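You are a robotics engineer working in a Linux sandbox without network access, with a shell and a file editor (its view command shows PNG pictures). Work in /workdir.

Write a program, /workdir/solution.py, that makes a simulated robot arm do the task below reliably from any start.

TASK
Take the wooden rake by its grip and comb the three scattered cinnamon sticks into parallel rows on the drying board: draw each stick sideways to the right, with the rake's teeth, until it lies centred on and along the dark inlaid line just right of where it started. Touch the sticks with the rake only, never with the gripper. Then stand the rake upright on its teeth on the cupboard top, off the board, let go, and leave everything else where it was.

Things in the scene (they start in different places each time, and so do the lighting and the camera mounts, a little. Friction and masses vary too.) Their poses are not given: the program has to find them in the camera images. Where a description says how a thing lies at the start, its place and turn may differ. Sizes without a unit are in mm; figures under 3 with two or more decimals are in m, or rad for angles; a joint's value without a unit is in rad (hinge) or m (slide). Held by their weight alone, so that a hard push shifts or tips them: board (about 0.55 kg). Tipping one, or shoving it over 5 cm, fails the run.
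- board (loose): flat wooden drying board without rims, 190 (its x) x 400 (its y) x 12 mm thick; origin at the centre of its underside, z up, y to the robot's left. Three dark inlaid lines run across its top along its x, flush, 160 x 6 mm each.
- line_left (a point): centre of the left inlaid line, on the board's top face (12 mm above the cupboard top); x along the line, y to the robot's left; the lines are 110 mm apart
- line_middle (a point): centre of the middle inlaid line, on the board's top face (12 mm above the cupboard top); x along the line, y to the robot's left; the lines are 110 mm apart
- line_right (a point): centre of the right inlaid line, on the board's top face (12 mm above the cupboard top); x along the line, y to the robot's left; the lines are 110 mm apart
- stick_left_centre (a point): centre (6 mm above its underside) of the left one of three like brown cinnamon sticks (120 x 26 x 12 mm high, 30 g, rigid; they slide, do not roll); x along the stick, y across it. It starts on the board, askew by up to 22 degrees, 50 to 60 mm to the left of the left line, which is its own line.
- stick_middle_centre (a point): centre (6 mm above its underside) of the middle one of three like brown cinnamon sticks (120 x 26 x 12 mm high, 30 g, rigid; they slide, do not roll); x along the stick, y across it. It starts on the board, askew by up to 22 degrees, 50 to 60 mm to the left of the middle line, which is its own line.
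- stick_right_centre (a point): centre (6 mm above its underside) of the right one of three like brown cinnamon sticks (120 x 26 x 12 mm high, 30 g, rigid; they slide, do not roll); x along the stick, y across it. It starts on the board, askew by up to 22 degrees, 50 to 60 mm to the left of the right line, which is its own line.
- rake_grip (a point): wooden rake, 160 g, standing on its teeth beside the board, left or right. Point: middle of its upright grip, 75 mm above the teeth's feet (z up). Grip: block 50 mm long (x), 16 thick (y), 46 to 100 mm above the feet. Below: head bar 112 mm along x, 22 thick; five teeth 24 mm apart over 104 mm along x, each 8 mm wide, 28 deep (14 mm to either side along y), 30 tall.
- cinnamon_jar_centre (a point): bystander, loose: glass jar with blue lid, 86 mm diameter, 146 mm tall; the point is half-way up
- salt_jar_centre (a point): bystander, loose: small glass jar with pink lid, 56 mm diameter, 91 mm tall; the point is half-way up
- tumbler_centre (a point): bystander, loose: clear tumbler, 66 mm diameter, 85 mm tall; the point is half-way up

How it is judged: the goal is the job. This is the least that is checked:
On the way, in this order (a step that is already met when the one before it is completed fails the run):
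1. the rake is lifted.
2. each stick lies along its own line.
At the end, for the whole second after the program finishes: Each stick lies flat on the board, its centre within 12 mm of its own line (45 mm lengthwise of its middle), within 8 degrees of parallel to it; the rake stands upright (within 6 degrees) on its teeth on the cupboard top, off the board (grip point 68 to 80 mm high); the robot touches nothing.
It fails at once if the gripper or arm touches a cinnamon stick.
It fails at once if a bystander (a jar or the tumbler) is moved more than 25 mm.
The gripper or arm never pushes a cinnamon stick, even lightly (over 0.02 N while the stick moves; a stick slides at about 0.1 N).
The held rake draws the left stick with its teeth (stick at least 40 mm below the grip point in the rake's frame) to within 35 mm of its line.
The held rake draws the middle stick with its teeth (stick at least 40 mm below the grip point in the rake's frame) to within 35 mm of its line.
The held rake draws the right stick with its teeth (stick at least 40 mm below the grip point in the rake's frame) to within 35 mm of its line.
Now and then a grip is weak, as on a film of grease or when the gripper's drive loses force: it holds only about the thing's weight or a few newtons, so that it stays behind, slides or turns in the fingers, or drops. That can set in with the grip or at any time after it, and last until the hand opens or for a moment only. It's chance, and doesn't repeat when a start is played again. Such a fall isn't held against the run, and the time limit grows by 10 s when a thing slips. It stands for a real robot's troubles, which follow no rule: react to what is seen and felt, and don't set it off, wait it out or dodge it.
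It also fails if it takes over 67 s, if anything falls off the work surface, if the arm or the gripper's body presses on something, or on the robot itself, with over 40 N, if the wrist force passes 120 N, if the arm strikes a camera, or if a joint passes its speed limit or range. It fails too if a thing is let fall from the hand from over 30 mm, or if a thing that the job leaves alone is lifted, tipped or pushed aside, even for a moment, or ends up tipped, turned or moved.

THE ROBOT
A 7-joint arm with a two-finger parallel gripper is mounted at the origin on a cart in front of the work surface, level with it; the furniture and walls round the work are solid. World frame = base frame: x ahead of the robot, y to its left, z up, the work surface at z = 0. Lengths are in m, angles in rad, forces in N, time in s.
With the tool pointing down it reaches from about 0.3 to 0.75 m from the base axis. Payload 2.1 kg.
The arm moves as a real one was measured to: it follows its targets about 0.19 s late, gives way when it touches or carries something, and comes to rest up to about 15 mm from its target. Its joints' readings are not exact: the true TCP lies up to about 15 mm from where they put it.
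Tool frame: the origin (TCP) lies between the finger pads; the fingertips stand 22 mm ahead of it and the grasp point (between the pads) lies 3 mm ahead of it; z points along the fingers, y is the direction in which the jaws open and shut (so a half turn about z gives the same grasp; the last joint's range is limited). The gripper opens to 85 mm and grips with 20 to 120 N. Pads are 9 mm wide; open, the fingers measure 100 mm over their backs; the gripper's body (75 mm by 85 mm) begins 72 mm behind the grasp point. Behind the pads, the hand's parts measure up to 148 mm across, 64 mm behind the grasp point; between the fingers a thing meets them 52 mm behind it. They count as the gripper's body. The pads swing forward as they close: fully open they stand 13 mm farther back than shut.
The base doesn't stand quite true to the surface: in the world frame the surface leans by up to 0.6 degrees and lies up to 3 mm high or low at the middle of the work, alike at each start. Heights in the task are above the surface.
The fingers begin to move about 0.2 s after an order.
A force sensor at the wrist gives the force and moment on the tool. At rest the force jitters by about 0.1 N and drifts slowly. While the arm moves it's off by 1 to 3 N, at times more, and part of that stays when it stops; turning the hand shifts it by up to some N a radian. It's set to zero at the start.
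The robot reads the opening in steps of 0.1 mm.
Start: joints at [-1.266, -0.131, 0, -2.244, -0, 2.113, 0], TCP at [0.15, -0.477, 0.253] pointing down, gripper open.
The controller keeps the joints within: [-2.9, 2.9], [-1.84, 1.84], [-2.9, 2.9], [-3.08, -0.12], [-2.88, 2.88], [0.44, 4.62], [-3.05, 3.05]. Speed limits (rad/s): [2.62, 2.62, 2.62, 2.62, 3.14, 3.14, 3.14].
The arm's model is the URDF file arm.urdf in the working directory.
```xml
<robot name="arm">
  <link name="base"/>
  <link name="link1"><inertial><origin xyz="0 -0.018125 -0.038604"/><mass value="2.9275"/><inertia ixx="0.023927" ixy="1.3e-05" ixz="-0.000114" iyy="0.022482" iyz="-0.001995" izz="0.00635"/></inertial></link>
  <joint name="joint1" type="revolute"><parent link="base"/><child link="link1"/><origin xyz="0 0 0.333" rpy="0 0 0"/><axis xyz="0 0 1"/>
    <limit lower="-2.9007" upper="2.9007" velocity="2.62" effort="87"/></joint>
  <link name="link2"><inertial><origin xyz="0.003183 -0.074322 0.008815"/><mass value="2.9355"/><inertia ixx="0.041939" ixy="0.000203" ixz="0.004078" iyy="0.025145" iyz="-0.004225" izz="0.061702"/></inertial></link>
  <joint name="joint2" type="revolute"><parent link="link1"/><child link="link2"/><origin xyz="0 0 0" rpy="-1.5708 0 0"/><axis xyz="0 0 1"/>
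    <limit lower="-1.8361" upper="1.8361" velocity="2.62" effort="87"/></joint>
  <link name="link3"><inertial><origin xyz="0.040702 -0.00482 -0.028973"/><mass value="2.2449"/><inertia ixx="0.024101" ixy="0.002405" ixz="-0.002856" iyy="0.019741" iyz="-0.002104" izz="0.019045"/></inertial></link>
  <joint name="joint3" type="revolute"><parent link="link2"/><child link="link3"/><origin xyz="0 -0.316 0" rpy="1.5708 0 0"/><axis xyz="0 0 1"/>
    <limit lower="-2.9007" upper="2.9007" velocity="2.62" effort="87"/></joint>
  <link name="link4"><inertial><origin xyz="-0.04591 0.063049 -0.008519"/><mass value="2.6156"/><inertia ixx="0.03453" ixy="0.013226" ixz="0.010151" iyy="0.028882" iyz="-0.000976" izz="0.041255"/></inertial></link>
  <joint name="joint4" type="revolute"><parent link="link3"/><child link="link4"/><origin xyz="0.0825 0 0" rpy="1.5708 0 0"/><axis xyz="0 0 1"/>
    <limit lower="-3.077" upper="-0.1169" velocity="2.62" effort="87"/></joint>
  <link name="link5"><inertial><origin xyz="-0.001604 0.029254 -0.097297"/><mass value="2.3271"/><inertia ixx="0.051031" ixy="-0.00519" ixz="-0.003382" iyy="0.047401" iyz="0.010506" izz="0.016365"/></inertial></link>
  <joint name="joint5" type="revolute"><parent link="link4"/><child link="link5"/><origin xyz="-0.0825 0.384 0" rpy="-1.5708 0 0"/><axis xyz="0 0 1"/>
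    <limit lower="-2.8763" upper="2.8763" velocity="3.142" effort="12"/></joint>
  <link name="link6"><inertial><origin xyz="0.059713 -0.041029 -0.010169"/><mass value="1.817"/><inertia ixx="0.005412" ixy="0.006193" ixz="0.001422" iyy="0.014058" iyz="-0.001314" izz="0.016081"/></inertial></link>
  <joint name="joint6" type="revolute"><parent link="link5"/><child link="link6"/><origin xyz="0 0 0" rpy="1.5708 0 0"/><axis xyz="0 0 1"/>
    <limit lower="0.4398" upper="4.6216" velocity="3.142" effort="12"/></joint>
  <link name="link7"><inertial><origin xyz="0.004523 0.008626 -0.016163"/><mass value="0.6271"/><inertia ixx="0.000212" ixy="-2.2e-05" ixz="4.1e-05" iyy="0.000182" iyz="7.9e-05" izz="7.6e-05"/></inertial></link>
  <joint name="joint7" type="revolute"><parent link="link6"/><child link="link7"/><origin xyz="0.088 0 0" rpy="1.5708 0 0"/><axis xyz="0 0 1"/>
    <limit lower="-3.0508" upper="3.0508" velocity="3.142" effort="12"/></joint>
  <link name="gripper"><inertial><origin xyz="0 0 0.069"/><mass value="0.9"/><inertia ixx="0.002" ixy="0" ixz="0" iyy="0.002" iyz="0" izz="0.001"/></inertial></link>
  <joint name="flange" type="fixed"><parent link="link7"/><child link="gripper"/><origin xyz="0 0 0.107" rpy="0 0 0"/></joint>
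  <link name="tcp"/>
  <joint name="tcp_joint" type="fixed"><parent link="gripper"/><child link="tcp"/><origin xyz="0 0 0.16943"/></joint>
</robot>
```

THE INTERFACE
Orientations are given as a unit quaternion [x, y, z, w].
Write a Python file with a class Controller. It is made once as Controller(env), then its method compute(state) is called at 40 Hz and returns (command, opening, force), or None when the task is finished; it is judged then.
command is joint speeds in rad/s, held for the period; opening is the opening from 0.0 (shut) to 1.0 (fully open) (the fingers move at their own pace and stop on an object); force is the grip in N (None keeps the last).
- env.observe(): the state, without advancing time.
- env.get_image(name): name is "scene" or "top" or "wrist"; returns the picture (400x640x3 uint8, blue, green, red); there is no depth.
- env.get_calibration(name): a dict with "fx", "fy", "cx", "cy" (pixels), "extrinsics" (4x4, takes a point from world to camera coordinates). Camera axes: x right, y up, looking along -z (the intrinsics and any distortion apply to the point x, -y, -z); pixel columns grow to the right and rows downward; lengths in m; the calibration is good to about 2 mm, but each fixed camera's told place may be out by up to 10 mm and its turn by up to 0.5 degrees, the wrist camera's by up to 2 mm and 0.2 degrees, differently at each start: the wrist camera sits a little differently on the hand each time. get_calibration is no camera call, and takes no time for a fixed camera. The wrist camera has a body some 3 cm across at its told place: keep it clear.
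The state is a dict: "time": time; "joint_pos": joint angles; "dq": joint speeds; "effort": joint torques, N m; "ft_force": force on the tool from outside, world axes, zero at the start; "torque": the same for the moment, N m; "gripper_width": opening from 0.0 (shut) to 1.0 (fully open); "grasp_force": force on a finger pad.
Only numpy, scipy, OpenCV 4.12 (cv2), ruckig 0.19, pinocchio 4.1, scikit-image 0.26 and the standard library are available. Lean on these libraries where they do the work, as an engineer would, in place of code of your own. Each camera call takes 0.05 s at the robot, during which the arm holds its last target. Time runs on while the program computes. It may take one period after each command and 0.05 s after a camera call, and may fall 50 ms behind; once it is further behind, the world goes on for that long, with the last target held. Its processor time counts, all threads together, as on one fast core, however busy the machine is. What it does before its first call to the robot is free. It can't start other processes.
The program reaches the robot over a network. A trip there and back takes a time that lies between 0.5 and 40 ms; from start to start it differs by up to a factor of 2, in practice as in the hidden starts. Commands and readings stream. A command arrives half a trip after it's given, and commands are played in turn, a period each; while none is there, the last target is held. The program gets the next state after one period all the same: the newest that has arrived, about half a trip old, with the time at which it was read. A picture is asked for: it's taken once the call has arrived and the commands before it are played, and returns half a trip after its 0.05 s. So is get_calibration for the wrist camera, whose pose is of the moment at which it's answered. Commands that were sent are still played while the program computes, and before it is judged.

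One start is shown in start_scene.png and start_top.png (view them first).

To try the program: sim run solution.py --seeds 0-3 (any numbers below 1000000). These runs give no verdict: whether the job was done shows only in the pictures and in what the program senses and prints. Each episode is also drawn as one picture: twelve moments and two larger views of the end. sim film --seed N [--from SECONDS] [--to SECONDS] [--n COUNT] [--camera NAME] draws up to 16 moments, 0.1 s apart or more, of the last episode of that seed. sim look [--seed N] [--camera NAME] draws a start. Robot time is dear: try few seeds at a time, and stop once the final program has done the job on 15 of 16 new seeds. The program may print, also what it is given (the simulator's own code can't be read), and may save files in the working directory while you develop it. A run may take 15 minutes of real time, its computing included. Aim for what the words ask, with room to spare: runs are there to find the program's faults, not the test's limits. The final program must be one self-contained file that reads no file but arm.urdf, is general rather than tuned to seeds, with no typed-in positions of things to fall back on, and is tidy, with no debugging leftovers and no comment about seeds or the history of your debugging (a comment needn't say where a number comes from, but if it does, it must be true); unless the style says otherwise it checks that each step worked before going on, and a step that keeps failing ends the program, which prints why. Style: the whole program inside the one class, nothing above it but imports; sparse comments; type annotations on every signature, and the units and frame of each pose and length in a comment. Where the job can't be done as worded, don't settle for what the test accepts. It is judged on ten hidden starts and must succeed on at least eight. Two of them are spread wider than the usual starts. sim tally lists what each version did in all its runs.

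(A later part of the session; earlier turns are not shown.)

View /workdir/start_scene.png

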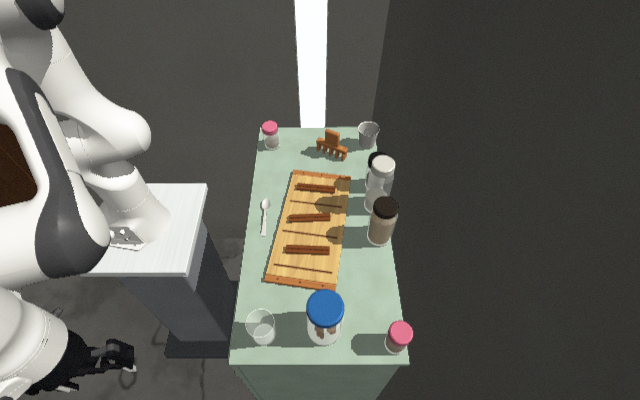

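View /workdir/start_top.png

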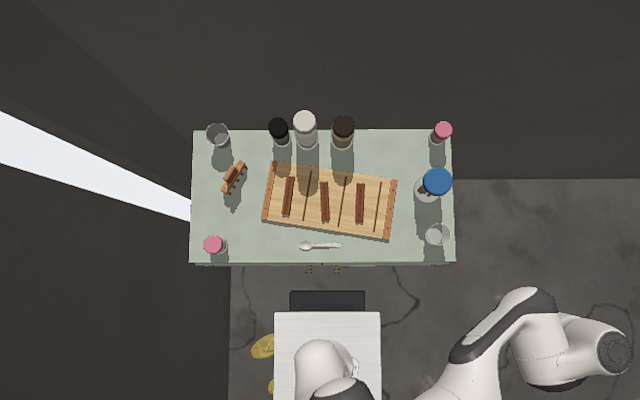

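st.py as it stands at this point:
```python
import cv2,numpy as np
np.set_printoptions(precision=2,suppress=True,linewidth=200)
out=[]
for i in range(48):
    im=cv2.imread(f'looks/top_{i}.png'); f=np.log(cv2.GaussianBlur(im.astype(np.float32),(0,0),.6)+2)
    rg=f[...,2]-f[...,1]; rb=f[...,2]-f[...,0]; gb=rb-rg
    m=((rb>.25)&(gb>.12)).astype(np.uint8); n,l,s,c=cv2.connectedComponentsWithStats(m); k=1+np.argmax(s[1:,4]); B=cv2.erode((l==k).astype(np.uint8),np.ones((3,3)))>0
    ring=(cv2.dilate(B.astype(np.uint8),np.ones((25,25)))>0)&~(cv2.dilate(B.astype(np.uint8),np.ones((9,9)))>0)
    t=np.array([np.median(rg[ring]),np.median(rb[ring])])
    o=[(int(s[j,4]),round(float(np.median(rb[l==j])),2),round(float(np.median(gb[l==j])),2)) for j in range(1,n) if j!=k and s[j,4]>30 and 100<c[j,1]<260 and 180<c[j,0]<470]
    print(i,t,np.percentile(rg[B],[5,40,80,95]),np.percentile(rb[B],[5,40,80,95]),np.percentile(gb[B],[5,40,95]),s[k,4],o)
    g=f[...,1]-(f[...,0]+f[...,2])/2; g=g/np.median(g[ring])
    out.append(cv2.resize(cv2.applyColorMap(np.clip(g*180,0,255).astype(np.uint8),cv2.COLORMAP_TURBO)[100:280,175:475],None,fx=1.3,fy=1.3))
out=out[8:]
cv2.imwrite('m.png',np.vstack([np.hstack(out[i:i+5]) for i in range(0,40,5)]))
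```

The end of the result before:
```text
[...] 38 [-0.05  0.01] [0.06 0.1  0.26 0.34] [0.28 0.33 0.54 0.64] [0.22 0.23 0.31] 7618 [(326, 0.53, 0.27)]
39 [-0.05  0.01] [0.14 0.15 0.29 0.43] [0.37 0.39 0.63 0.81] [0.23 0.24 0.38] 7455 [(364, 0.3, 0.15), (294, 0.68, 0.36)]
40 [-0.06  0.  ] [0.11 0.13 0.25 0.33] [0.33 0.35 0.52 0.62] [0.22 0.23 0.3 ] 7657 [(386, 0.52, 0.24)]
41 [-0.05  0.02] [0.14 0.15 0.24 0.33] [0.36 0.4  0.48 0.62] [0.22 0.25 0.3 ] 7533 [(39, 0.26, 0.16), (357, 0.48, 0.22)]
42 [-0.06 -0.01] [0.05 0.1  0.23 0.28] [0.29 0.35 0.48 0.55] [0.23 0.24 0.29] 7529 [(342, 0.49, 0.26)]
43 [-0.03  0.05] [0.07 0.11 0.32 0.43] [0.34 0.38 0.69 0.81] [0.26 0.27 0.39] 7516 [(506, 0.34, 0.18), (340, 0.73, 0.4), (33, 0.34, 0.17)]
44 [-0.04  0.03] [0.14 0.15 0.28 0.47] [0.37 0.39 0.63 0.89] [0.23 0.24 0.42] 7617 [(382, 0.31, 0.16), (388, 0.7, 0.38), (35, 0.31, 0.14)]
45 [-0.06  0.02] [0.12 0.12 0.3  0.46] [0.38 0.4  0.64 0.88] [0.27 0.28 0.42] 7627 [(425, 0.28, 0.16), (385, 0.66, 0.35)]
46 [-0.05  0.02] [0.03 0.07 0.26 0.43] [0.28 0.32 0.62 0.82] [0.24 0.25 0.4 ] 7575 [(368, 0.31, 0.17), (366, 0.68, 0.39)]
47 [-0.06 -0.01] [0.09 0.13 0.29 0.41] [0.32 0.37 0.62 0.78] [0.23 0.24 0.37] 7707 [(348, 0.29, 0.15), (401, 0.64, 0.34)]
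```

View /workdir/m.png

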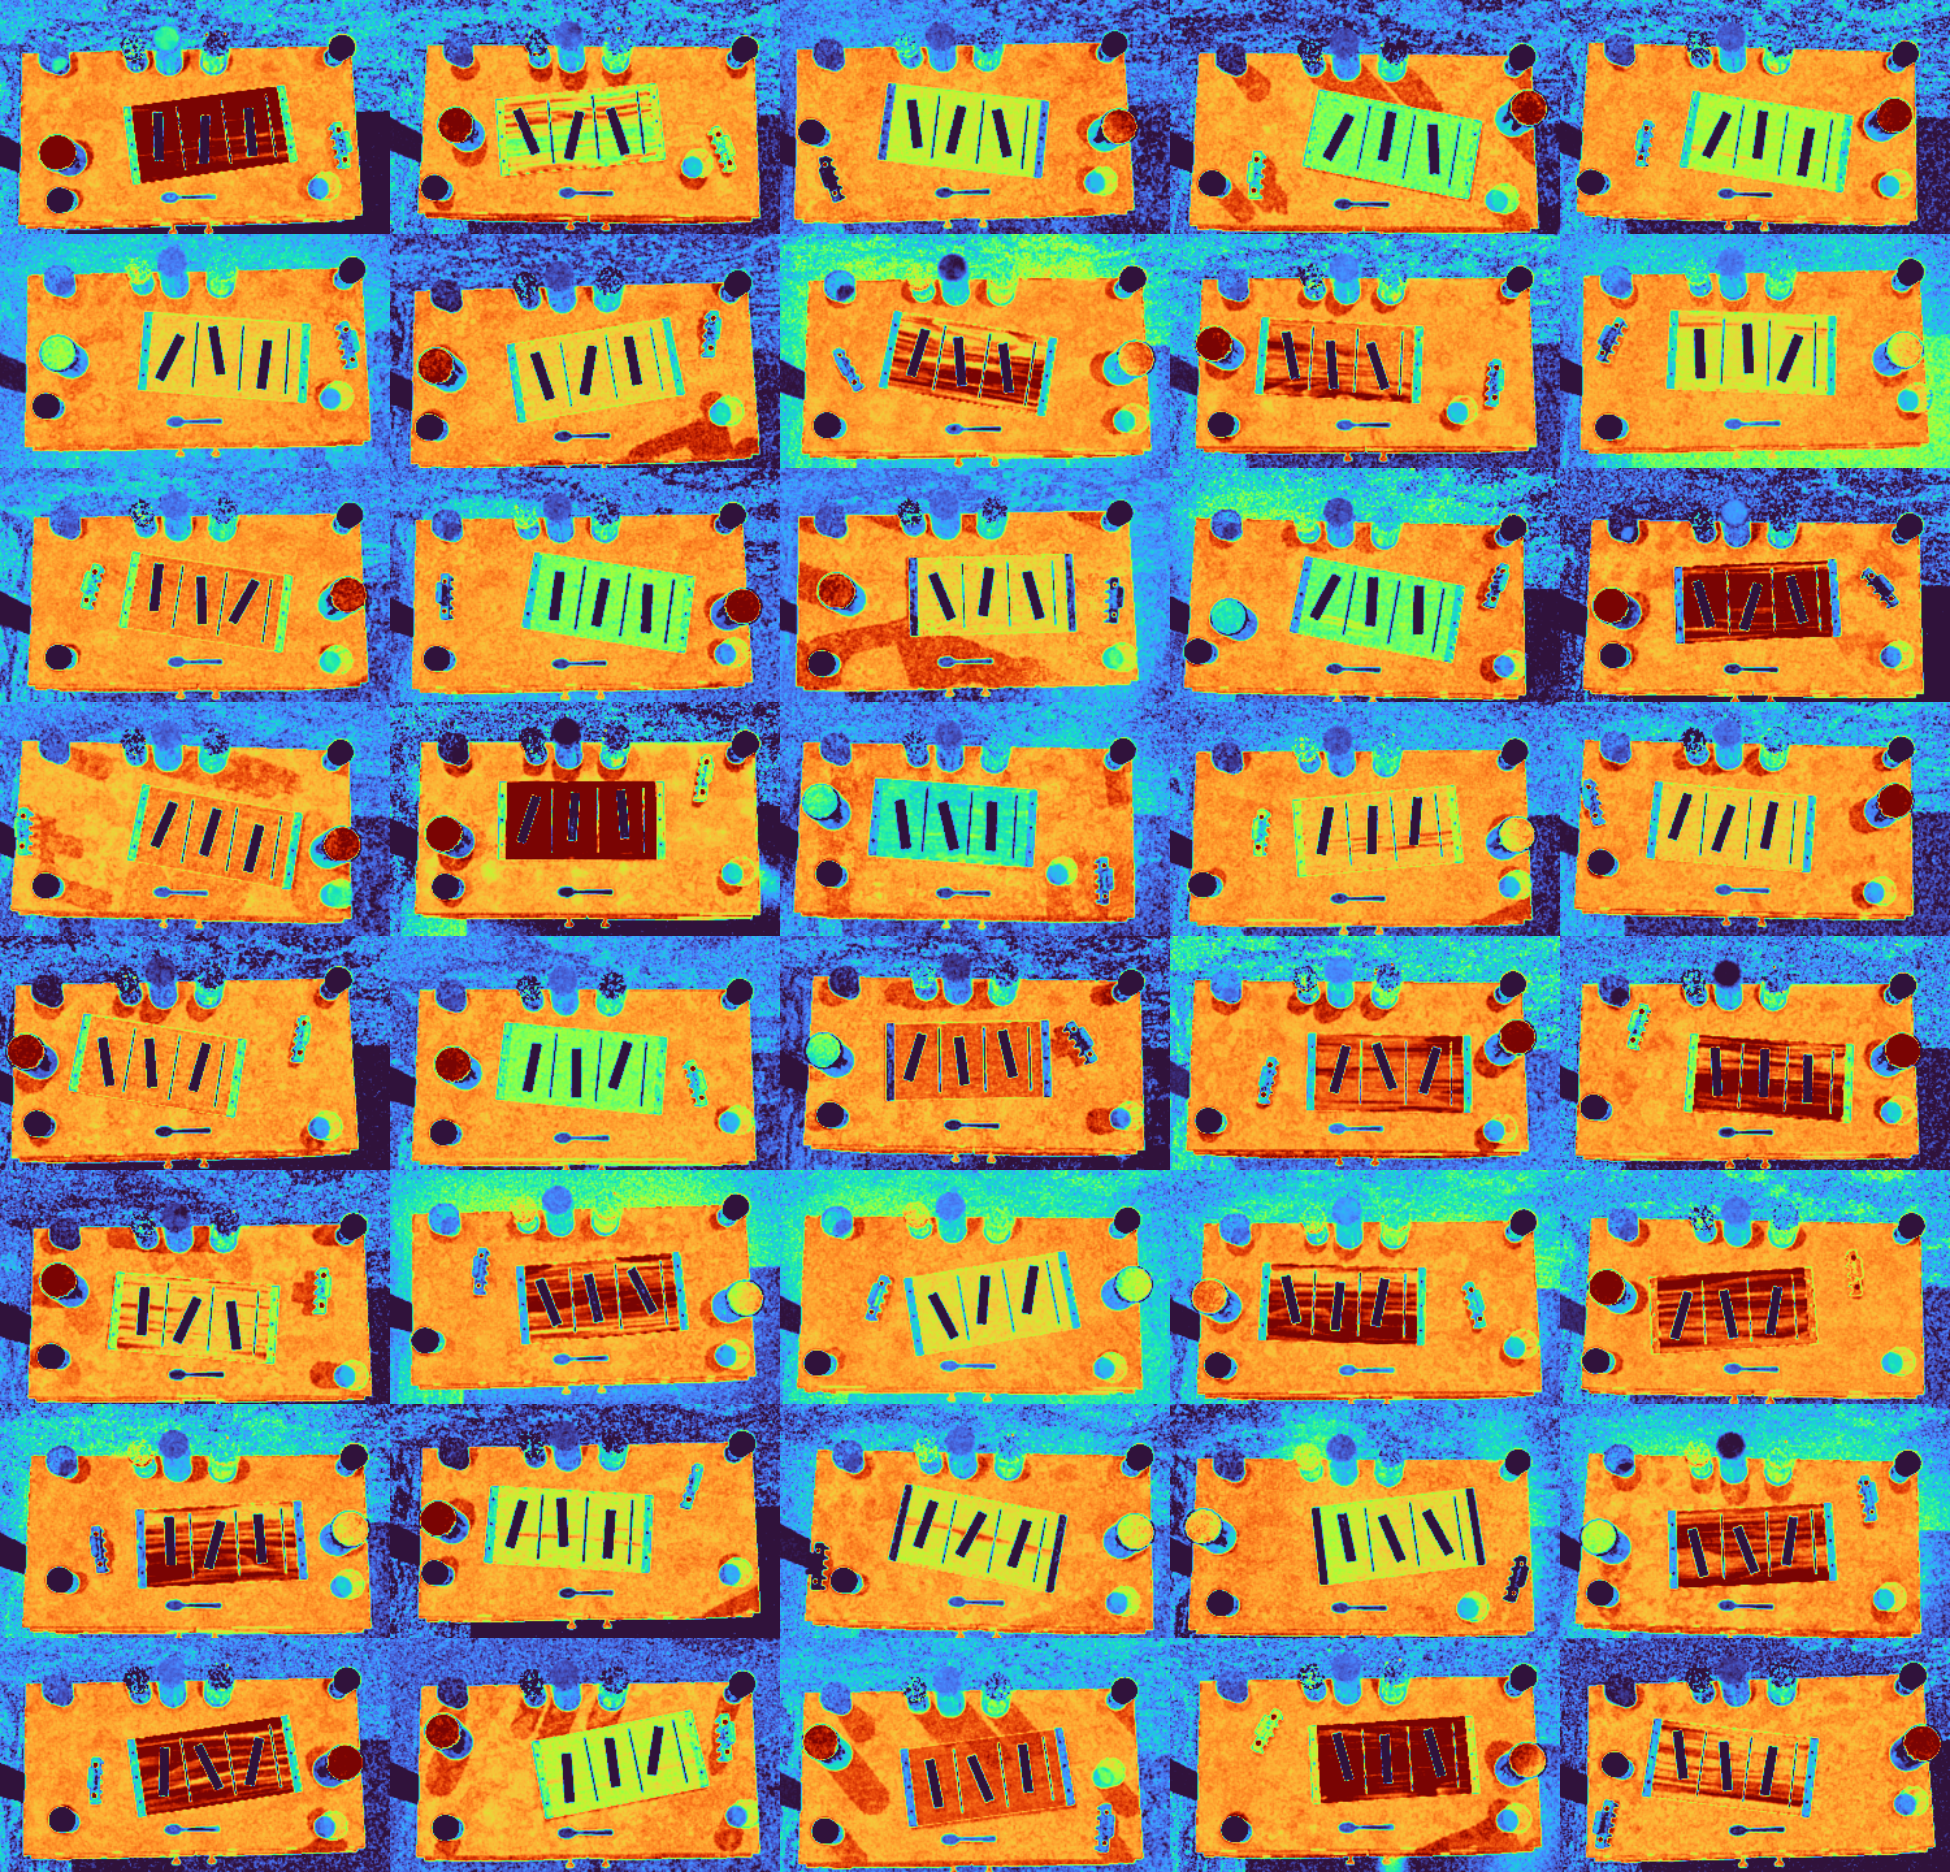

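```bash
cd /workdir; cat > solution.py <<'E'
import itertools
from typing import Any, Callable, Generator, Optional, Sequence

import cv2
import numpy as np
import pinocchio as pin
import ruckig
from scipy.optimize import least_squares
from skimage.measure import find_contours


class Controller:
    """Combs three cinnamon sticks onto the lines of a board with a rake.

    Units are m, rad, N and s; poses are 4x4 and in the world frame unless noted. The rake frame has
    its origin amid the teeth's feet, the board frame on the middle of the board's top face. A "place"
    is [x, y, z, yaw, roll] (world) of the rake frame as the hand would hold it. A "view" is a 3x4
    matrix from m to pixels.
    """

    Command = tuple[np.ndarray, float, float]
    Steps = Generator[Command, None, Any]

    DT = 0.025
    BOARD = (0.190, 0.400, 0.012)  # m, sizes along the thing's own x, y, z
    STICK = (0.120, 0.026, 0.012)
    TEETH = (0.104, 0.028, 0.030)
    LINE = (0.160, 0.006)
    LINE_PITCH = 0.110  # m
    JAR_RADIUS, JAR_HEIGHT = 0.043, 0.146  # m, the blue-lidded jar
    HOLD = 0.074  # m, TCP above the teeth's feet
    CARRY = 0.023  # m, feet above the board when passing over sticks
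    SKIM = 0.004  # m, feet above the board when drawing
    JAWS = 0.085  # m, full opening
    AJAR = 0.042  # m, opening for going down round the grip
    GRIP_FORCE = 80.0  # N
    LAG = 0.15  # s, part of the arm's lag that is fed forward
    STICTION = np.array([0.005, 0.006, 0.005, 0.009, 0.008, 0.013, 0.010])  # rad

    def __init__(self, env: Any) -> None:
        self.env = env
        self.model = pin.buildModelFromUrdf("arm.urdf")
        self.data = self.model.createData()
        self.tcp = self.model.getFrameId("tcp")
        self.tcp_in_rake = self._pose(0, 0, self.HOLD, 0, np.pi)
        self.board_shape = [self._block(*self.BOARD[:2], -self.BOARD[2], 0)]
        self.stick_shape = [self._block(*self.STICK[:2], 0, self.STICK[2], bevel=0.003)]
        self.rake_shape = [self._block(0.050, 0.016, 0.040, 0.100, bevel=0.002),
                           self._block(0.112, 0.022, 0.030, 0.046, bevel=0.002)]
        tooth = np.r_[self._block(0.005, 0.026, 0, 0), self._block(0.008, 0.026, 0.030, 0.030)]
        self.rake_shape += [tooth + [0.024 * i, 0, 0] for i in range(-2, 3)]

        self.state = env.observe()
        self.q_ref = np.array(self.state["joint_pos"])
        self.q_sent = self.q_ref.copy()
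        self.q_due = [self.q_ref.copy()] * 4
        self.q_trim = np.zeros(7)
        self.q_friction = np.zeros(7)
        self.place = self._place_of(self._hand())
        self.opening = self.JAWS
        self.wrist_view = self._view(env.get_calibration("wrist")) @ self._hand()  # from the held-rake frame

        self.board = np.eye(4)
        self.lines = np.zeros((3, 2))  # m, [x, y] in the board frame, right to left
        self.sticks = np.zeros((3, 3))  # [x, y, yaw] in the board frame, right to left
        self.jar: Optional[np.ndarray] = None  # m, [x, y] in the board frame
        self.clutter = np.zeros((0, 2))  # m, [x, y] in the board frame of what stands on the cupboard
        self.home = np.zeros(5)  # place where the rake stood
        self.steps = self._job()

    def compute(self, state: dict) -> Optional[Command]:
        self.state = state
        try:
            return next(self.steps, None)
        except RuntimeError as error:
            print(f"Stopped: {error}")
            return None

    # ---- the job ----

    def _job(self) -> Steps:
        rake = self._overview()
        above = self._place_of(self.board)
        yield from self._move([above[0], above[1], self.place[2], above[3], 0], 0.40)
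        yield from self._settle(0.01)
        self._survey()
        yield from self._pick(self._place_of(self.board @ rake))
        yield from self._carry(self._over_board(self._entry(0), self.CARRY))
        for k in range(3):
            yield from self._draw(k)
        yield from self._put_back()

    def _pick(self, rake: np.ndarray) -> Steps:
        self.opening = self.JAWS
        side = -np.sign(self._in_board(rake)[1])
        vantage = self._place_of(self._pose(*rake) @ self._pose(0.015, 0.025 * side, 0.115))
        yield from self._move(vantage, 0.35)
        yield from self._settle(0.01)
        self.home = self._find_rake(rake)
        self.opening = self.AJAR
        yield from self._move(self.home + [0, 0, 0.065, 0, 0], 0.20)
        yield from self._settle(0.003)
        yield from self._move(self.home, 0.12)
        yield from self._settle(0.0015)
        yield from self._jaws(0.0)
        self._look()
        yield from self._move(self.home + [0, 0, 0.06, 0, 0], 0.12)
        yield from self._settle(0.005)
        self._look()

    def _carry(self, goal: np.ndarray) -> Steps:
        start = self.place.copy()
        start[2] = goal[2] if self._path_is_clear(start, goal) else self.board[2, 3] + 0.115
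        yield from self._move(start, 0.15)
        yield from self._move(np.r_[goal[:2], start[2], goal[3:]], 0.20)
        yield from self._move(goal, 0.15)

    def _draw(self, k: int) -> Steps:
        yield from self._move(self._over_board(self._entry(k), self.CARRY), 0.20)
        yield from self._settle(0.004)
        self._inspect()
        entry = self._entry(k)
        yield from self._move(self._over_board(entry, self.CARRY), 0.08)
        yield from self._settle(0.002)
        rise = yield from self._touch_down(self._over_board(entry, 0)[2])
        yield from self._move(self._over_board(entry, rise + self.SKIM), 0.05)
        reach = (self.TEETH[1] + self.STICK[1]) / 2
        x = self.sticks[k, 0] + np.clip(self.lines[k, 0] - self.sticks[k, 0], -0.006, 0.006)
        end = np.array([x, self.lines[k, 1] + reach, 0, entry[3]])
        yield from self._move(self._over_board(end, rise + self.SKIM), 0.06)
        yield from self._settle(0.001)
        self.sticks[k] = [x, self.lines[k, 1], 0]
        end[1] += 0.015
        yield from self._move(self._over_board(end, rise + self.CARRY), 0.10)
        yield from self._settle(0.004)
        self._inspect()

    def _put_back(self) -> Steps:
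        yield from self._carry(np.r_[self.home[:2], self.home[2] + self.BOARD[2] + self.CARRY, self.home[3:]])
        yield from self._settle(0.003)
        yield from self._touch_down(self.home[2])
        yield from self._jaws(self.AJAR)
        yield from self._move(self.home + [0, 0, 0.115, 0, 0], 0.15)
        yield from self._jaws(self.JAWS)
        self._find_rake(self.home)

    # ---- planning ----

    def _entry(self, k: int) -> np.ndarray:
        """Where to lower the teeth beside stick k: [x, y, yaw, roll] in the board frame."""
        sx, sy, syaw = self.sticks[k]
        dx, dy, yaw = (g.ravel() for g in np.meshgrid(
            np.linspace(-0.024, 0.024, 13), np.arange(0.028, 0.066, 0.001), syaw + np.linspace(-0.4, 0.4, 17)))
        x, y = sx + dx, sy + dy
        room = np.min([self._separation(x, y, yaw, stick) for stick in self.sticks], axis=0)
        best = np.argmax(np.minimum(room, 0.010) - 0.12 * abs(dx) - 0.05 * dy - 0.004 * abs(yaw - syaw / 2))
        return np.array([x[best], y[best], yaw[best], self._lean(x[best], y[best])])

    def _separation(self, x: np.ndarray, y: np.ndarray, yaw: np.ndarray, stick: np.ndarray) -> np.ndarray:
        """Gap (m) between the teeth's footprint and a stick, by separating axes; all in the board frame."""
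        gaps = []
        for axis in (yaw, yaw + np.pi / 2, stick[2], stick[2] + np.pi / 2):
            gap = abs((x - stick[0]) * np.cos(axis) + (y - stick[1]) * np.sin(axis))
            for size, turn in ((self.TEETH, yaw), (self.STICK, stick[2])):
                gap = gap - (size[0] * abs(np.cos(turn - axis)) + size[1] * abs(np.sin(turn - axis))) / 2
            gaps.append(gap)
        return np.max(gaps, axis=0)

    def _lean(self, x: float, y: float) -> float:
        """Roll that keeps the hand's knuckles off the tall jar, with the rake at x, y (m, board frame)."""
        if self.jar is None:
            return 0.0
        knuckles = 0.080  # m, half the closed hand's width, with a margin
        overlap = knuckles + self.JAR_RADIUS - np.hypot(*(self.jar - [x, y]))
        return float(np.sign(self.jar[1] - y) * np.clip(overlap / (self.JAR_HEIGHT - self.BOARD[2]), 0, 0.2))

    def _path_is_clear(self, start: np.ndarray, goal: np.ndarray) -> bool:
        """Whether the rake can pass low between two places."""
        clutter = np.c_[self.clutter, np.zeros(len(self.clutter)), np.ones(len(self.clutter))] @ self.board.T
        for place in np.linspace(start, goal, 30):
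            near = abs(clutter @ np.linalg.inv(self._pose(*place[:4])).T)
            if np.any((near[:, 0] < 0.068) & (near[:, 1] < 0.030)):
                return False
        return True

    def _over_board(self, spot: np.ndarray, height: float) -> np.ndarray:
        """Place for a spot [x, y, yaw, roll] (board frame), the lowest feet `height` m above the board."""
        height += self.TEETH[1] / 2 * abs(np.sin(spot[3]))
        place = self._place_of(self.board @ self._pose(spot[0], spot[1], height, spot[2]))
        place[4] = spot[3]
        return place

    def _in_board(self, place: np.ndarray) -> np.ndarray:
        return self._place_of(np.linalg.inv(self.board) @ self._pose(*place))

    # ---- vision ----

    def _overview(self) -> np.ndarray:
        """Finds board, tall jar and clutter with the top camera; returns the rake's pose in the board frame."""
        view = self._view(self.env.get_calibration("top"))
        light = self._log_colours(self.env.get_image("top"))
        blue, green, red = cv2.split(light)
        blobs = self._blobs(self._wood(light), 100)
        if not blobs:
            raise RuntimeError("no board in sight")
        self.board, size = self._rectangle(self._on_plane(view, blobs[0], self.BOARD[2]), self.BOARD[2])
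        if np.any(abs(size - self.BOARD[:2]) > 0.06):
            raise RuntimeError("the largest wooden thing in sight is not the board")
        view = view @ self.board

        rakes = []
        for blob in blobs[1:]:
            pose, size = self._rectangle(self._on_plane(view, blob, 0.030), -self.BOARD[2])
            if 0.09 < size.max() < 0.15 and size.min() < 0.075 and abs(pose[0, 3]) < 0.25 and 0.2 < abs(pose[1, 3]) < 0.6:
                rakes.append((np.median((red - blue)[blob[:, 1], blob[:, 0]]), pose, blob))
        if not rakes:
            raise RuntimeError("no rake in sight")
        _, rake, rake_blob = max(rakes, key=lambda found: found[0])

        lids = self._blobs(blue - red > 0.35, 250)
        if lids:
            self.jar = self._on_plane(view, lids[0], self.JAR_HEIGHT - self.BOARD[2]).mean(axis=0)

        known = np.zeros(red.shape, np.uint8)
        for blob in (blobs[0], rake_blob):
            cv2.fillConvexPoly(known, cv2.convexHull(blob), 1)
        known = cv2.dilate(known, np.ones((5, 5))) > 0
        greenness = green - (red + blue) / 2
        cupboard = np.median(greenness[(cv2.dilate(known.astype(np.uint8), np.ones((15, 15))) > 0) & ~known])
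        foreign = ((greenness < 0.7 * cupboard) | (blue - red > 0.35)) & ~known
        foreign = cv2.morphologyEx(foreign.astype(np.uint8), cv2.MORPH_OPEN, np.ones((3, 3)))
        clutter = self._on_plane(view, np.argwhere(foreign)[::2, ::-1], -self.BOARD[2])
        self.clutter = clutter[(abs(clutter[:, 0]) < 0.3) & (abs(clutter[:, 1]) < abs(rake[1, 3]) + 0.01)]
        return rake

    def _survey(self) -> None:
        """Measures the board, its lines and the sticks from above, with the wrist camera."""
        light, view = self._look()
        blobs = self._blobs(self._wood(light), 5000)
        if not blobs:
            raise RuntimeError("the board is not under the wrist camera")
        self.board = self._rectangle(self._on_plane(view, blobs[0], self.board[2, 3]), self.board[2, 3])[0]
        self.board, _ = self._fit(view, self.board, [(self.board_shape, self._rim(light))], [0.01] * 3 + [0.01, 0.01, 0.03])
        view = view @ self.board
        marks, edges = self._marks(light, view, np.zeros(light.shape[:2], bool))
        found = sorted(self._stick_blobs(marks, view), key=lambda stick: stick[1])
        if len(found) != 3:
            raise RuntimeError(f"{len(found)} sticks in sight, not 3")
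        self.sticks = np.array([self._fit_stick(view, stick, edges)[0] for stick in found])

        for stick in self.sticks:
            edges = edges[self._outside(view @ self._flat(stick), self.stick_shape, edges) > 3]
        across = self._on_plane(view, edges, 0)[:, 1]
        phase = np.angle(np.exp(2j * np.pi * across / self.LINE_PITCH).sum()) / (2 * np.pi) * self.LINE_PITCH
        middle = self.sticks[:, 1].mean()
        middle -= (middle - phase) % self.LINE_PITCH
        self.lines = np.c_[np.zeros(3), middle + self.LINE_PITCH * np.arange(-1, 2)]
        shift, matched = self._fit(view, np.eye(4), [(self._line_shape(), edges)], [0.01, 0.01, 0, 0, 0, 0])
        if matched < 100:
            raise RuntimeError("the inlaid lines were not found")
        self.lines += shift[:2, 3]

    def _inspect(self) -> None:
        """Measures the board and the sticks in sight again, with the rake in the hand."""
        light, view = self._look()
        hidden = self._silhouette(self.wrist_view, self.rake_shape, light.shape[:2])
        hidden = cv2.dilate(hidden, np.ones((9, 9))) > 0
        marks, edges = self._marks(light, view @ self.board, hidden)
        on_lines = edges[self._outside(view @ self.board, self._line_shape(), edges) < 10]
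        for stick in self.sticks:
            on_lines = on_lines[self._outside(view @ self.board @ self._flat(stick), self.stick_shape, on_lines) > 8]
        self.board, _ = self._fit(view, self.board, [(self.board_shape, self._rim(light)), (self._line_shape(), on_lines)],
                                  [0.005] * 3 + [0.003, 0.003, 0.01])
        view = view @ self.board
        for guess in self._stick_blobs(marks, view):
            stick, matched = self._fit_stick(view, guess, edges)
            if matched > 50:
                self.sticks[np.argmin(abs(self.sticks[:, 1] - stick[1]))] = stick

    def _find_rake(self, guess: np.ndarray) -> np.ndarray:
        """Place of the rake standing on the cupboard near the place `guess`."""
        light, view = self._look()
        found = []
        for blob in self._blobs(self._wood(light, 0.25), 1500):
            pose, size = self._rectangle(self._on_plane(view, blob, guess[2] + 0.055), guess[2])
            if size.max() < 0.2:
                found.append((np.linalg.norm(pose[:2, 3] - guess[:2]), pose, blob))
        if not found:
            raise RuntimeError("the rake is not under the wrist camera")
        _, pose, blob = min(found, key=lambda item: item[0])
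        near = np.zeros(light.shape[:2], np.uint8)
        near[blob[:, 1], blob[:, 0]] = 1
        valid = (cv2.dilate(near, np.ones((5, 5))) > 0) & ~self._near_dark(light)
        edges = self._edges(light[..., 2] - light[..., 0], 0.25, valid)
        pose, matched = self._fit(view, pose, [(self.rake_shape, edges)], [0.01, 0.01, 0.003, 0, 0, 0.1])
        if matched < 0.5 * len(edges):
            raise RuntimeError("the rake does not stand upright")
        return self._place_of(pose)

    def _look(self) -> tuple[np.ndarray, np.ndarray]:
        """Log colours of a wrist picture, and its view from the world frame."""
        image = self.env.get_image("wrist")
        self.state = self.env.observe()
        return self._log_colours(image), self.wrist_view @ np.linalg.inv(self._hand())

    @staticmethod
    def _log_colours(image: np.ndarray) -> np.ndarray:
        """Differences between these channels hardly change in shadow."""
        return cv2.log(cv2.GaussianBlur(image.astype(np.float32), (0, 0), 0.6) + 2)

    @staticmethod
    def _wood(light: np.ndarray, warmth: float = 0.17) -> np.ndarray:
        blue, green, red = cv2.split(light)
        return (red - blue > warmth) & (green - blue > 0.11) & (red > np.log(24))

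    @staticmethod
    def _near_dark(light: np.ndarray) -> np.ndarray:
        return cv2.dilate((light[..., 2] < np.log(22)).astype(np.uint8), np.ones((7, 7))) > 0

    def _rim(self, light: np.ndarray) -> np.ndarray:
        """Pixels where wood borders on the green cupboard top."""
        blue, green, red = cv2.split(light)
        cupboard = ((green - red > 0.02) & (green - blue > 0.02) & (green > np.log(30))).astype(np.uint8)
        wood = cv2.morphologyEx(self._wood(light).astype(np.uint8), cv2.MORPH_OPEN, np.ones((5, 5)))
        valid = cv2.dilate(cupboard, np.ones((7, 7))) & cv2.dilate(wood, np.ones((5, 5)))
        return self._edges(red - blue, 0.2, (valid > 0) & ~self._near_dark(light))[::2]

    def _marks(self, light: np.ndarray, view: np.ndarray, hidden: np.ndarray) -> tuple[np.ndarray, np.ndarray]:
        """Mask and edge pixels of the sticks and lines; `view` is from the board frame."""
        field = self._silhouette(view, [self._block(self.BOARD[0], self.BOARD[1] - 0.044, 0, 0)], hidden.shape)
        valid = cv2.erode(field & self._wood(light), np.ones((5, 5))).astype(bool) & ~hidden
        if valid.sum() < 3000:
            raise RuntimeError("the board has gone out of sight")
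        warmth = light[..., 2] - light[..., 0]
        plain, dark = np.percentile(warmth[valid], [45, 95])
        level = plain + 0.4 * (dark - plain)
        return (warmth > level) & valid, self._edges(warmth, level, valid)

    def _stick_blobs(self, marks: np.ndarray, view: np.ndarray) -> list[np.ndarray]:
        """Rough [x, y, yaw] (board frame) of each stick whose near end is in sight."""
        width = np.linalg.norm(np.subtract(*self._project(view, np.array([[0, 0, 0], [0, 0.013, 0]]))))
        kernel = cv2.getStructuringElement(cv2.MORPH_ELLIPSE, (int(width) | 1,) * 2)
        sticks = []
        for blob in self._blobs(cv2.morphologyEx(marks.astype(np.uint8), cv2.MORPH_OPEN, kernel), 400):
            pose, size = self._rectangle(self._on_plane(view, blob, self.STICK[2] / 2), 0)
            if size[0] > 0.05 and size[1] < 0.045:
                sticks.append(self._place_of(pose @ self._pose((self.STICK[0] - size[0]) / 2, 0, 0))[[0, 1, 3]])
        return sticks

    def _fit_stick(self, view: np.ndarray, guess: np.ndarray, edges: np.ndarray) -> tuple[np.ndarray, int]:
        edges = edges[self._outside(view @ self._flat(guess), self.stick_shape, edges) < 6]
        pose, matched = self._fit(view, self._flat(guess), [(self.stick_shape, edges)], [0.004, 0.004, 0, 0, 0, 0.08])
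        return self._place_of(pose)[[0, 1, 3]], matched

    def _line_shape(self) -> list[np.ndarray]:
        return [self._block(*self.LINE, 0, 0) + [x, y, 0] for x, y in self.lines]

    def _fit(self, view: np.ndarray, pose: np.ndarray, outlines: list[tuple[list[np.ndarray], np.ndarray]],
             spread: Sequence[float]) -> tuple[np.ndarray, int]:
        """Moves a pose until its shapes' outlines meet their edge pixels; also counts the pixels met.

        `spread` is the pose's uncertainty along and about its own axes (m, rad); 0 locks an axis.
        """
        free = np.flatnonzero(spread)

        def moved(x: np.ndarray) -> np.ndarray:
            step = np.zeros(6)
            step[free] = x[:len(free)] * np.take(spread, free)
            return pose @ pin.exp6(step).homogeneous

        def misfit(x: np.ndarray) -> np.ndarray:
            seen = view @ moved(x)
            swell = x[len(free):]  # pixels by which thresholding moves each outline
            return np.concatenate([self._outside(seen, shape, edges) - 0.5 * s
                                   for (shape, edges), s in zip(outlines, swell)] + [x])

        x = np.zeros(len(free) + len(outlines))
        for scale in (3.0, 0.7):
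            result = least_squares(misfit, x, loss="cauchy", f_scale=scale, max_nfev=10, ftol=2e-3)
            x = result.x
        return moved(x), int(np.sum(abs(result.fun[:-len(x)]) < 1.5))

    def _outside(self, view: np.ndarray, shape: list[np.ndarray], pixels: np.ndarray) -> np.ndarray:
        """Signed distance of pixels from the outline of a shape made of convex parts."""
        distances = []
        for part in shape:
            corners = self._project(view, part)
            hull = corners[cv2.convexHull(corners.astype(np.float32), returnPoints=False).ravel()]
            sides = np.roll(hull, -1, axis=0) - hull
            normals = sides[:, ::-1] * [1, -1] / np.hypot(*sides.T)[:, None]
            distances.append((normals @ pixels.T - (hull * normals).sum(axis=1)[:, None]).max(axis=0))
        return np.min(distances, axis=0)

    def _silhouette(self, view: np.ndarray, shape: list[np.ndarray], size: tuple[int, int]) -> np.ndarray:
        mask = np.zeros(size, np.uint8)
        for part in shape:
            cv2.fillConvexPoly(mask, cv2.convexHull(self._project(view, part).round().astype(np.int32)), 1)
        return mask

    @staticmethod
    def _edges(field: np.ndarray, level: float, valid: np.ndarray) -> np.ndarray:
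        """Sub-pixel [column, row] points where the field crosses the level."""
        curves = [curve[::2, ::-1] for curve in find_contours(field, level, mask=valid) if len(curve) > 8]
        return np.vstack(curves + [np.zeros((0, 2))])

    @staticmethod
    def _blobs(mask: np.ndarray, least: int) -> list[np.ndarray]:
        """[column, row] pixels of each connected patch of over `least` pixels, largest first."""
        _, labels, stats, _ = cv2.connectedComponentsWithStats(mask.astype(np.uint8))
        areas = stats[1:, cv2.CC_STAT_AREA]
        return [cv2.findNonZero((labels == i + 1).astype(np.uint8)).reshape(-1, 2)
                for i in np.argsort(-areas) if areas[i] > least]

    # ---- geometry ----

    @staticmethod
    def _view(calibration: dict) -> np.ndarray:
        lens = np.array([[calibration["fx"], 0, calibration["cx"]], [0, calibration["fy"], calibration["cy"]], [0, 0, 1]])
        return lens @ np.diag([1, -1, -1]) @ np.array(calibration["extrinsics"])[:3]

    @staticmethod
    def _project(view: np.ndarray, points: np.ndarray) -> np.ndarray:
        seen = points @ view[:, :3].T + view[:, 3]
        return seen[:, :2] / seen[:, 2:]

    @staticmethod
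    def _on_plane(view: np.ndarray, pixels: np.ndarray, z: float) -> np.ndarray:
        """[x, y] (m, the view's frame) where the pixels' rays meet the plane at height z."""
        plane = np.c_[view[:, :2], view[:, 2] * z + view[:, 3]]
        points = np.c_[pixels, np.ones(len(pixels))] @ np.linalg.inv(plane).T
        return points[:, :2] / points[:, 2:]

    def _rectangle(self, points: np.ndarray, z: float) -> tuple[np.ndarray, np.ndarray]:
        """Pose at height z, turned by under 45 degrees, and size (m) of the tightest rectangle round points."""
        centre, size, degrees = cv2.minAreaRect(points.astype(np.float32))
        quarters = round(degrees / 90)
        return self._pose(*centre, z, np.radians(degrees - 90 * quarters)), np.roll(size, quarters)

    @staticmethod
    def _block(length: float, width: float, bottom: float, top: float, bevel: float = 0.0) -> np.ndarray:
        """Corners (m) of a box centred on the z axis."""
        half = np.array([length, width, top - bottom]) / 2
        reaches = half - bevel * (1 - np.eye(3))
        signs = np.array(list(itertools.product((-1, 1), repeat=3)))
        return np.unique((signs[:, None] * reaches).reshape(-1, 3), axis=0) + [0, 0, (top + bottom) / 2]

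    @staticmethod
    def _pose(x: float, y: float, z: float, yaw: float = 0.0, roll: float = 0.0) -> np.ndarray:
        return pin.SE3(pin.rpy.rpyToMatrix(float(roll), 0.0, float(yaw)), np.array([x, y, z], float)).homogeneous

    def _flat(self, stick: np.ndarray) -> np.ndarray:
        return self._pose(stick[0], stick[1], 0, stick[2])

    @staticmethod
    def _place_of(pose: np.ndarray) -> np.ndarray:
        """The upright place nearest to a pose."""
        return np.r_[pose[:3, 3], np.arctan2(pose[1, 0], pose[0, 0]), 0]

    # ---- motion ----

    def _hand(self) -> np.ndarray:
        """Pose of the held-rake frame, by the joints' readings."""
        pin.framesForwardKinematics(self.model, self.data, np.array(self.state["joint_pos"]))
        return self.data.oMf[self.tcp].homogeneous @ np.linalg.inv(self.tcp_in_rake)

    def _step(self) -> Steps:
        """One period of tracking self.place, with the arm's lag, friction and sag made up for."""
        goal = self._pose(*self.place) @ self.tcp_in_rake
        q = self.q_ref.copy()
        used = [0, 1, 3, 4, 5, 6]  # the elbow's swivel stays put
        for _ in range(2):
            jacobian = pin.computeFrameJacobian(self.model, self.data, q, self.tcp, pin.LOCAL_WORLD_ALIGNED)
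            now = pin.updateFramePlacement(self.model, self.data, self.tcp)
            error = np.r_[goal[:3, 3] - now.translation, pin.log3(goal[:3, :3] @ now.rotation.T)]
            q[used] += np.linalg.solve(jacobian[:, used], error)
        if np.any(q < self.model.lowerPositionLimit + 0.05) or np.any(q > self.model.upperPositionLimit - 0.05):
            raise RuntimeError("a place is out of the arm's reach")
        change, self.q_ref = q - self.q_ref, q
        self.q_due = self.q_due[1:] + [q]
        behind = self.q_due[0] - self.state["joint_pos"]
        calm = 1 / (1 + (change / self.DT / 0.15) ** 2)
        self.q_trim = np.clip(self.q_trim + 3.0 * self.DT * calm * np.clip(behind, -0.015, 0.015), -0.04, 0.04)
        self.q_friction = np.clip(self.q_friction + 2 * change, -self.STICTION, self.STICTION)
        target = q + self.LAG * change / self.DT + self.q_friction + self.q_trim
        speed = np.clip((target - self.q_sent) / self.DT, -2.0, 2.0)
        self.q_sent += speed * self.DT
        yield speed, self.opening / self.JAWS, self.GRIP_FORCE

    def _move(self, goal: Sequence[float], speed: float, stop: Optional[Callable[[], bool]] = None) -> Steps:
        """Goes straight to a place at up to `speed` m/s; returns True if `stop` cut the move short."""
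        plan, path = ruckig.InputParameter(5), ruckig.Trajectory(5)
        plan.current_position, plan.target_position = list(self.place), list(goal)
        plan.max_velocity = [speed] * 3 + [min(1.2, 8 * speed)] * 2
        plan.max_acceleration = [0.6] * 3 + [2.5] * 2
        plan.max_jerk = [4.0] * 3 + [15.0] * 2
        plan.synchronization = ruckig.Synchronization.Phase
        ruckig.Ruckig(5).calculate(plan, path)
        for t in np.arange(self.DT, path.duration + self.DT, self.DT):
            if stop and stop():
                return True
            self.place = np.array(path.at_time(min(t, path.duration))[0])
            yield from self._step()
        return False

    def _settle(self, tolerance: float) -> Steps:
        """Waits, 1 s at most, until the hand rests within `tolerance` m of its place."""
        for _ in range(round(1 / self.DT)):
            yield from self._step()
            if np.linalg.norm(self._hand()[:3, 3] - self.place[:3]) < tolerance and np.max(np.abs(self.state["dq"])) < 0.02:
                return

    def _touch_down(self, z: float) -> Steps:
        """Lowers the teeth until they bear on something expected at height z; returns by how much it was higher."""
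        rest = self.state["ft_force"][2]

        def touching() -> bool:
            return self.state["ft_force"][2] - rest > 2.5

        for height, speed in ((0.007, 0.05), (-0.014, 0.015)):
            if (yield from self._move(np.r_[self.place[:2], z + height, self.place[3:]], speed, touching)):
                return self._hand()[2, 3] - z
        raise RuntimeError("the teeth met nothing")

    def _jaws(self, opening: float) -> Steps:
        """Opens or shuts the fingers (m) and waits until they have stopped."""
        self.opening = opening
        widths = []
        while len(widths) < 16 or (abs(widths[-1] - widths[-5]) > 0.003 and len(widths) < 60):
            widths.append(self.state["gripper_width"])
            yield from self._step()
E
cat > dbg_tail.py <<'E'


import pickle, time, os
np.set_printoptions(precision=4,suppress=True,linewidth=200)
Base=Controller
class Env:
    def __init__(s,e): s.e=e; s.shots=[]; s.cal={}
    def observe(s): return s.e.observe()
    def get_calibration(s,n): s.cal[n]=s.e.get_calibration(n); return s.cal[n]
    def get_image(s,n):
        im=s.e.get_image(n); s.shots.append([n,im,s.e.observe(),None]); return im
class Controller(Base):
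    def __init__(s,env):
        s.log=[]; s.notes=[]; super().__init__(Env(env)); s.q0=s.state
    def note(s,*a): print(f"{s.state['time']:.1f}",*a)
    def _look(s):
        r=super()._look(); s.env.shots[-1][3]=dict(board=s.board.copy(),sticks=s.sticks.copy(),lines=s.lines.copy(),place=s.place.copy(),home=s.home.copy()); return r
    def _overview(s):
        r=super()._overview(); s.note('top',s._place_of(s.board),s._place_of(s.board@r),s.jar); return r
    def _survey(s):
        super()._survey(); s.note('survey',s._place_of(s.board),s.board[:3,2],s.lines[1],(s.sticks*[1000,1000,57.3]).round(1).ravel())
    def _inspect(s,*a):
        t=time.process_time(); r=super()._inspect(*a); s.note('insp',s._place_of(s.board)[:4],((s.sticks-np.c_[s.lines,np.zeros(3)])*[1000,1000,57.3]).round(1).ravel(),r,round(time.process_time()-t,2)); return r
    def _find_rake(s,g):
        r=super()._find_rake(g); s.note('rake',r,'d',((r-g)*1000).round(1)); return r
    def _path_is_clear(s,a,b):
        r=super()._path_is_clear(a,b); s.note('clear',r); return r
    def _touch_down(s,z):
        r=yield from super()._touch_down(z); s.note('touch',r,'roll',round(s.place[4],2)); return r
    def compute(s,st):
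        try: r=super().compute(st)
        except Exception:
            import traceback; print(traceback.format_exc()); r=None
        s.log.append((st,s.place.copy(),s.q_ref.copy(),s.q_sent.copy(),s._hand()))
        if r is None:
            for n in ('top','scene'): s.env.get_calibration(n); s.env.get_image(n)
            f=f"d/r{time.time_ns()//1000%10**11}.pkl"; print(f)
            pickle.dump(dict(log=s.log,shots=s.env.shots,cal=s.env.cal,wv=s.wrist_view,q0=s.q0),open(f,'wb'))
        return r
E
cat > off.py <<'E'
import pickle,numpy as np,cv2,time
from solution import Controller
np.set_printoptions(precision=4,suppress=True,linewidth=200)
log,sh=pickle.load(open('d/p0.pkl','rb'))
W=[s for s in sh if s[0]=='wrist']
class E:
    top=sh[0]; w=W[0]
    def observe(s): return s.w[4]
    def get_calibration(s,n): return (s.top if n=='top' else s.w)[2]
    def get_image(s,n): return s.im if n=='top' else s.w[1]
if __name__=='__main__':
  e=E(); c=Controller(e)
  for i in list(range(48))[::-1]:
    e.im=cv2.imread(f'looks/top_{i}.png'); r=c._overview(); R=c._place_of(c.board@r)
    print(i,c._place_of(c.board)[[0,1,3]],R[[0,1,3]],c.jar,c._path_is_clear(R,c._over_board([0,-.045,0,0],.02)),c._path_is_clear(R,c._over_board([0,.12,0,0],.02)),round(c._lean(0,.175),2))
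  e.w=W[2]; t=time.time(); c._survey(); print(time.time()-t,c.board,c.lines,c.sticks)
  for i in (3,4): e.w=W[i]; t=time.time(); print(c._find_rake(c._place_of(c.board@r)),time.time()-t)
  for i in (5,6,7,11): e.w=W[i]; t=time.time(); c._inspect(); print(time.time()-t,c._place_of(c.board),c.sticks.ravel())
  t=time.time(); print([c._entry(k) for k in range(3)],time.time()-t)
E
python off.py
```

```text
47 [ 0.5234  0.0807 -0.1249] [ 0.3853  0.3726 -0.1648] [ 0.0833 -0.4137] True False -0.0
46 [ 0.5422 -0.0454  0.0622] [ 0.6076  0.2571 -0.4939] [-0.0427 -0.281 ] True True -0.0
45 [ 0.5    -0.0056  0.1367] [ 0.3769 -0.2778 -0.0974] [0.1066 0.353 ] True True 0.0
44 [ 0.5317 -0.0603  0.1976] [ 0.59   -0.3097  0.032 ] [0.1254 0.3755] True True 0.0
43 [ 0.5274 -0.0234  0.1568] [ 0.4878  0.2559 -0.0003] [-0.0583 -0.272 ] True True -0.0
42 [0.4934 0.0309 0.0505] [ 0.6016 -0.2475  0.1124] [0.017  0.3296] True True 0.0
41 [ 0.5165 -0.0561  0.1264] [ 0.411  -0.3304 -0.2997] [0.0542 0.4263] True False 0.0
40 [ 0.5127  0.0151 -0.1999] [ 0.442   0.3903 -0.0305] [ 0.0589 -0.3335] False False -0.0
39 [ 0.5342  0.0607 -0.0616] [ 0.6314 -0.2319 -0.3154] [-0.0177  0.2805] True True 0.12
38 [ 0.4965 -0.0388  0.0544] [0.4798 0.2483 0.148 ] [-0.0006 -0.2747] True True -0.0
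37 [0.4963 0.0762 0.065 ] [ 0.582  -0.2141  0.1067] [0.0495 0.2659] True True 0.15
36 [ 0.512   0.0763 -0.0304] [ 0.5053 -0.2358  0.274 ] [-0.0132  0.283 ] True True 0.11
35 [ 0.5144 -0.017   0.1723] [ 0.522   0.2529 -0.3091] [-0.0322 -0.3033] True True -0.0
34 [ 0.5269 -0.0172  0.0888] [ 0.5866  0.2699 -0.066 ] [-0.05   -0.3024] True True -0.0
33 [ 0.4791  0.0246 -0.0916] [ 0.538  -0.2764 -0.1159] [0.0362 0.3004] True True 0.0
32 [ 0.4929 -0.0121 -0.0688] [ 0.6121  0.3014 -0.2482] [ 0.06   -0.2813] True True -0.0
31 [ 0.505  -0.035  -0.0185] [ 0.4834  0.2517 -0.2011] [ 0.0629 -0.2723] True True -0.0
30 [0.5357 0.0375 0.019 ] [ 0.5742 -0.2288  0.5582] [0.0049 0.3148] True True 0.0
29 [ 0.5163  0.0298 -0.0939] [ 0.4755 -0.2384  0.2518] [-0.0386  0.2768] True True 0.11
28 [ 0.5243  0.1115 -0.1636] [ 0.5814 -0.2282 -0.201 ] [-0.0381  0.2768] True True 0.11
27 [ 0.5342  0.079  -0.0912] [0.5874 0.4071 0.2677] [ 0.0667 -0.3568] True True -0.0
26 [ 0.5244 -0.0063  0.0895] [ 0.5146  0.2686 -0.1082] [-0.0559 -0.2949] True True -0.0
25 [ 0.5451  0.0749 -0.0709] [ 0.4025 -0.2769 -0.0003] [0.0018 0.2849] False False 0.1
24 [ 0.5507  0.0319 -0.0004] [ 0.6457 -0.2609 -0.1956] [-0.0549  0.2959] True True 0.0
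23 [ 0.5102 -0.0265 -0.1859] [0.5183 0.4272 0.0395] [ 0.0134 -0.2698] True True -0.0
22 [0.5132 0.0182 0.049 ] [ 0.5425 -0.2742  0.6698] [-0.0138  0.3167] True True 0.0
21 [ 0.4949 -0.0072 -0.1895] [ 0.5452 -0.288  -0.3896] [-0.0958  0.3114] True True 0.0
20 [ 0.5297 -0.0185  0.0291] [ 0.5107 -0.3026 -0.0778] [-0.0036  0.3424] True True 0.0
19 [ 0.5117 -0.034  -0.1547] [0.52   0.3525 0.032 ] [ 0.014  -0.2835] True True -0.0
18 [ 0.5135 -0.0043 -0.1577] [ 0.5449  0.2678 -0.2621] [ 0.0415 -0.3012] True True -0.0
17 [ 0.5502  0.0301 -0.0358] [ 0.5759  0.3661 -0.4588] [-0.0076 -0.3315] True True -0.0
16 [ 0.5308  0.0835 -0.0582] [ 0.4722 -0.2809 -0.0969] [-0.0017  0.2684] False False 0.2
15 [ 0.5244  0.0386 -0.1744] [0.5027 0.3208 0.5205] [ 0.051  -0.3598] True True -0.0
14 [ 0.5081 -0.001   0.1703] [ 0.5879 -0.2761 -0.1515] [0.047  0.3428] True True 0.0
13 [ 0.5395 -0.0485 -0.0774] [ 0.5625 -0.3399  0.1588] [-0.0441  0.3656] True True 0.0
12 [ 0.4943 -0.0055 -0.1568] [ 0.4856  0.2828 -0.1502] [ 0.0801 -0.2644] True True -0.0
11 [ 0.4884 -0.0437 -0.1976] [ 0.4105  0.2764 -0.0424] [ 0.1154 -0.2708] True True -0.0
10 [ 0.5212  0.0494 -0.1149] [0.4018 0.358  0.3614] [ 0.0256 -0.3374] True True -0.0
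9 [0.5234 0.0358 0.0996] [ 0.4728 -0.3011  0.3614] [0.0147 0.2665] False False 0.2
8 [ 0.5111 -0.0124  0.1406] [ 0.4812 -0.3199  0.1623] [-0.013   0.3364] True True 0.0
7 [ 0.5222 -0.0031 -0.0945] [0.5369 0.3238 0.0718] [ 0.0177 -0.3038] True True -0.0
6 [ 0.5134 -0.0148 -0.0717] [ 0.5853  0.2442 -0.1017] [ 0.0826 -0.2665] True True -0.0
5 [ 0.5196  0.0478 -0.0701] [ 0.5509  0.3352 -0.1656] [ 0.0363 -0.3616] True True -0.0
4 [ 0.5002 -0.0012 -0.1416] [ 0.4615 -0.256  -0.0903] [-0.0502  0.3703] True True 0.0
3 [ 0.5251 -0.042   0.0466] [0.5414 0.3876 0.0801] [ 0.0759 -0.2658] True True -0.0
2 [ 0.5332  0.0219 -0.135 ] [ 0.6186 -0.2899  0.1081] [0.0001 0.2928] True True 0.04
1 [0.5265 0.0805 0.1961] [ 0.5897 -0.2419 -0.1651] [0.022 0.27 ] True True 0.19
0 [ 0.5082 -0.0158 -0.2003] [ 0.5197  0.3555 -0.0995] [ 0.0225 -0.3283] True True -0.0
0.19154763221740723 [[ 0.9808  0.1948 -0.0075  0.5137]
 [-0.1945  0.9806  0.0232 -0.0277]
 [ 0.0119 -0.0213  0.9997  0.0175]
 [ 0.      0.      0.      1.    ]] [[ 0.0002 -0.1502]
 [ 0.0002 -0.0402]
 [ 0.0002  0.0698]] [[ 0.0107 -0.1    -0.2458]
 [ 0.0015  0.0191 -0.3775]
 [ 0.0094  0.1296  0.1755]]
[ 0.5288  0.3508  0.0014 -0.1106  0.    ] 0.09513616561889648
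[ 0.5264  0.3534  0.0025 -0.1041  0.    ] 0.0886831283569336
0.16475605964660645 [ 0.5143 -0.0215  0.0209 -0.1902  0.    ] [ 0.0102 -0.0995 -0.2472  0.001   0.0195 -0.3787  0.0094  0.1296  0.1755]
0.15983796119689941 [ 0.512  -0.0197  0.0185 -0.1873  0.    ] [ 0.0099 -0.0994 -0.2457  0.001   0.0195 -0.3787  0.0094  0.1296  0.1755]
0.18558073043823242 [ 0.5111 -0.0207  0.0173 -0.1879  0.    ] [ 0.0107 -0.0998 -0.2455  0.0344  0.0061 -0.3789  0.0087  0.1288  0.1735]
0.17293047904968262 [ 0.5111 -0.0205  0.0174 -0.1877  0.    ] [ 0.0107 -0.0998 -0.2467  0.0012  0.0193 -0.3787  0.0088  0.1288  0.1747]
[array([ 0.0107, -0.0558, -0.1467, -0.    ]), array([ 0.0012,  0.0693, -0.1787, -0.    ]), array([ 0.0088,  0.1698,  0.1247, -0.    ])] 0.032074689865112305
```

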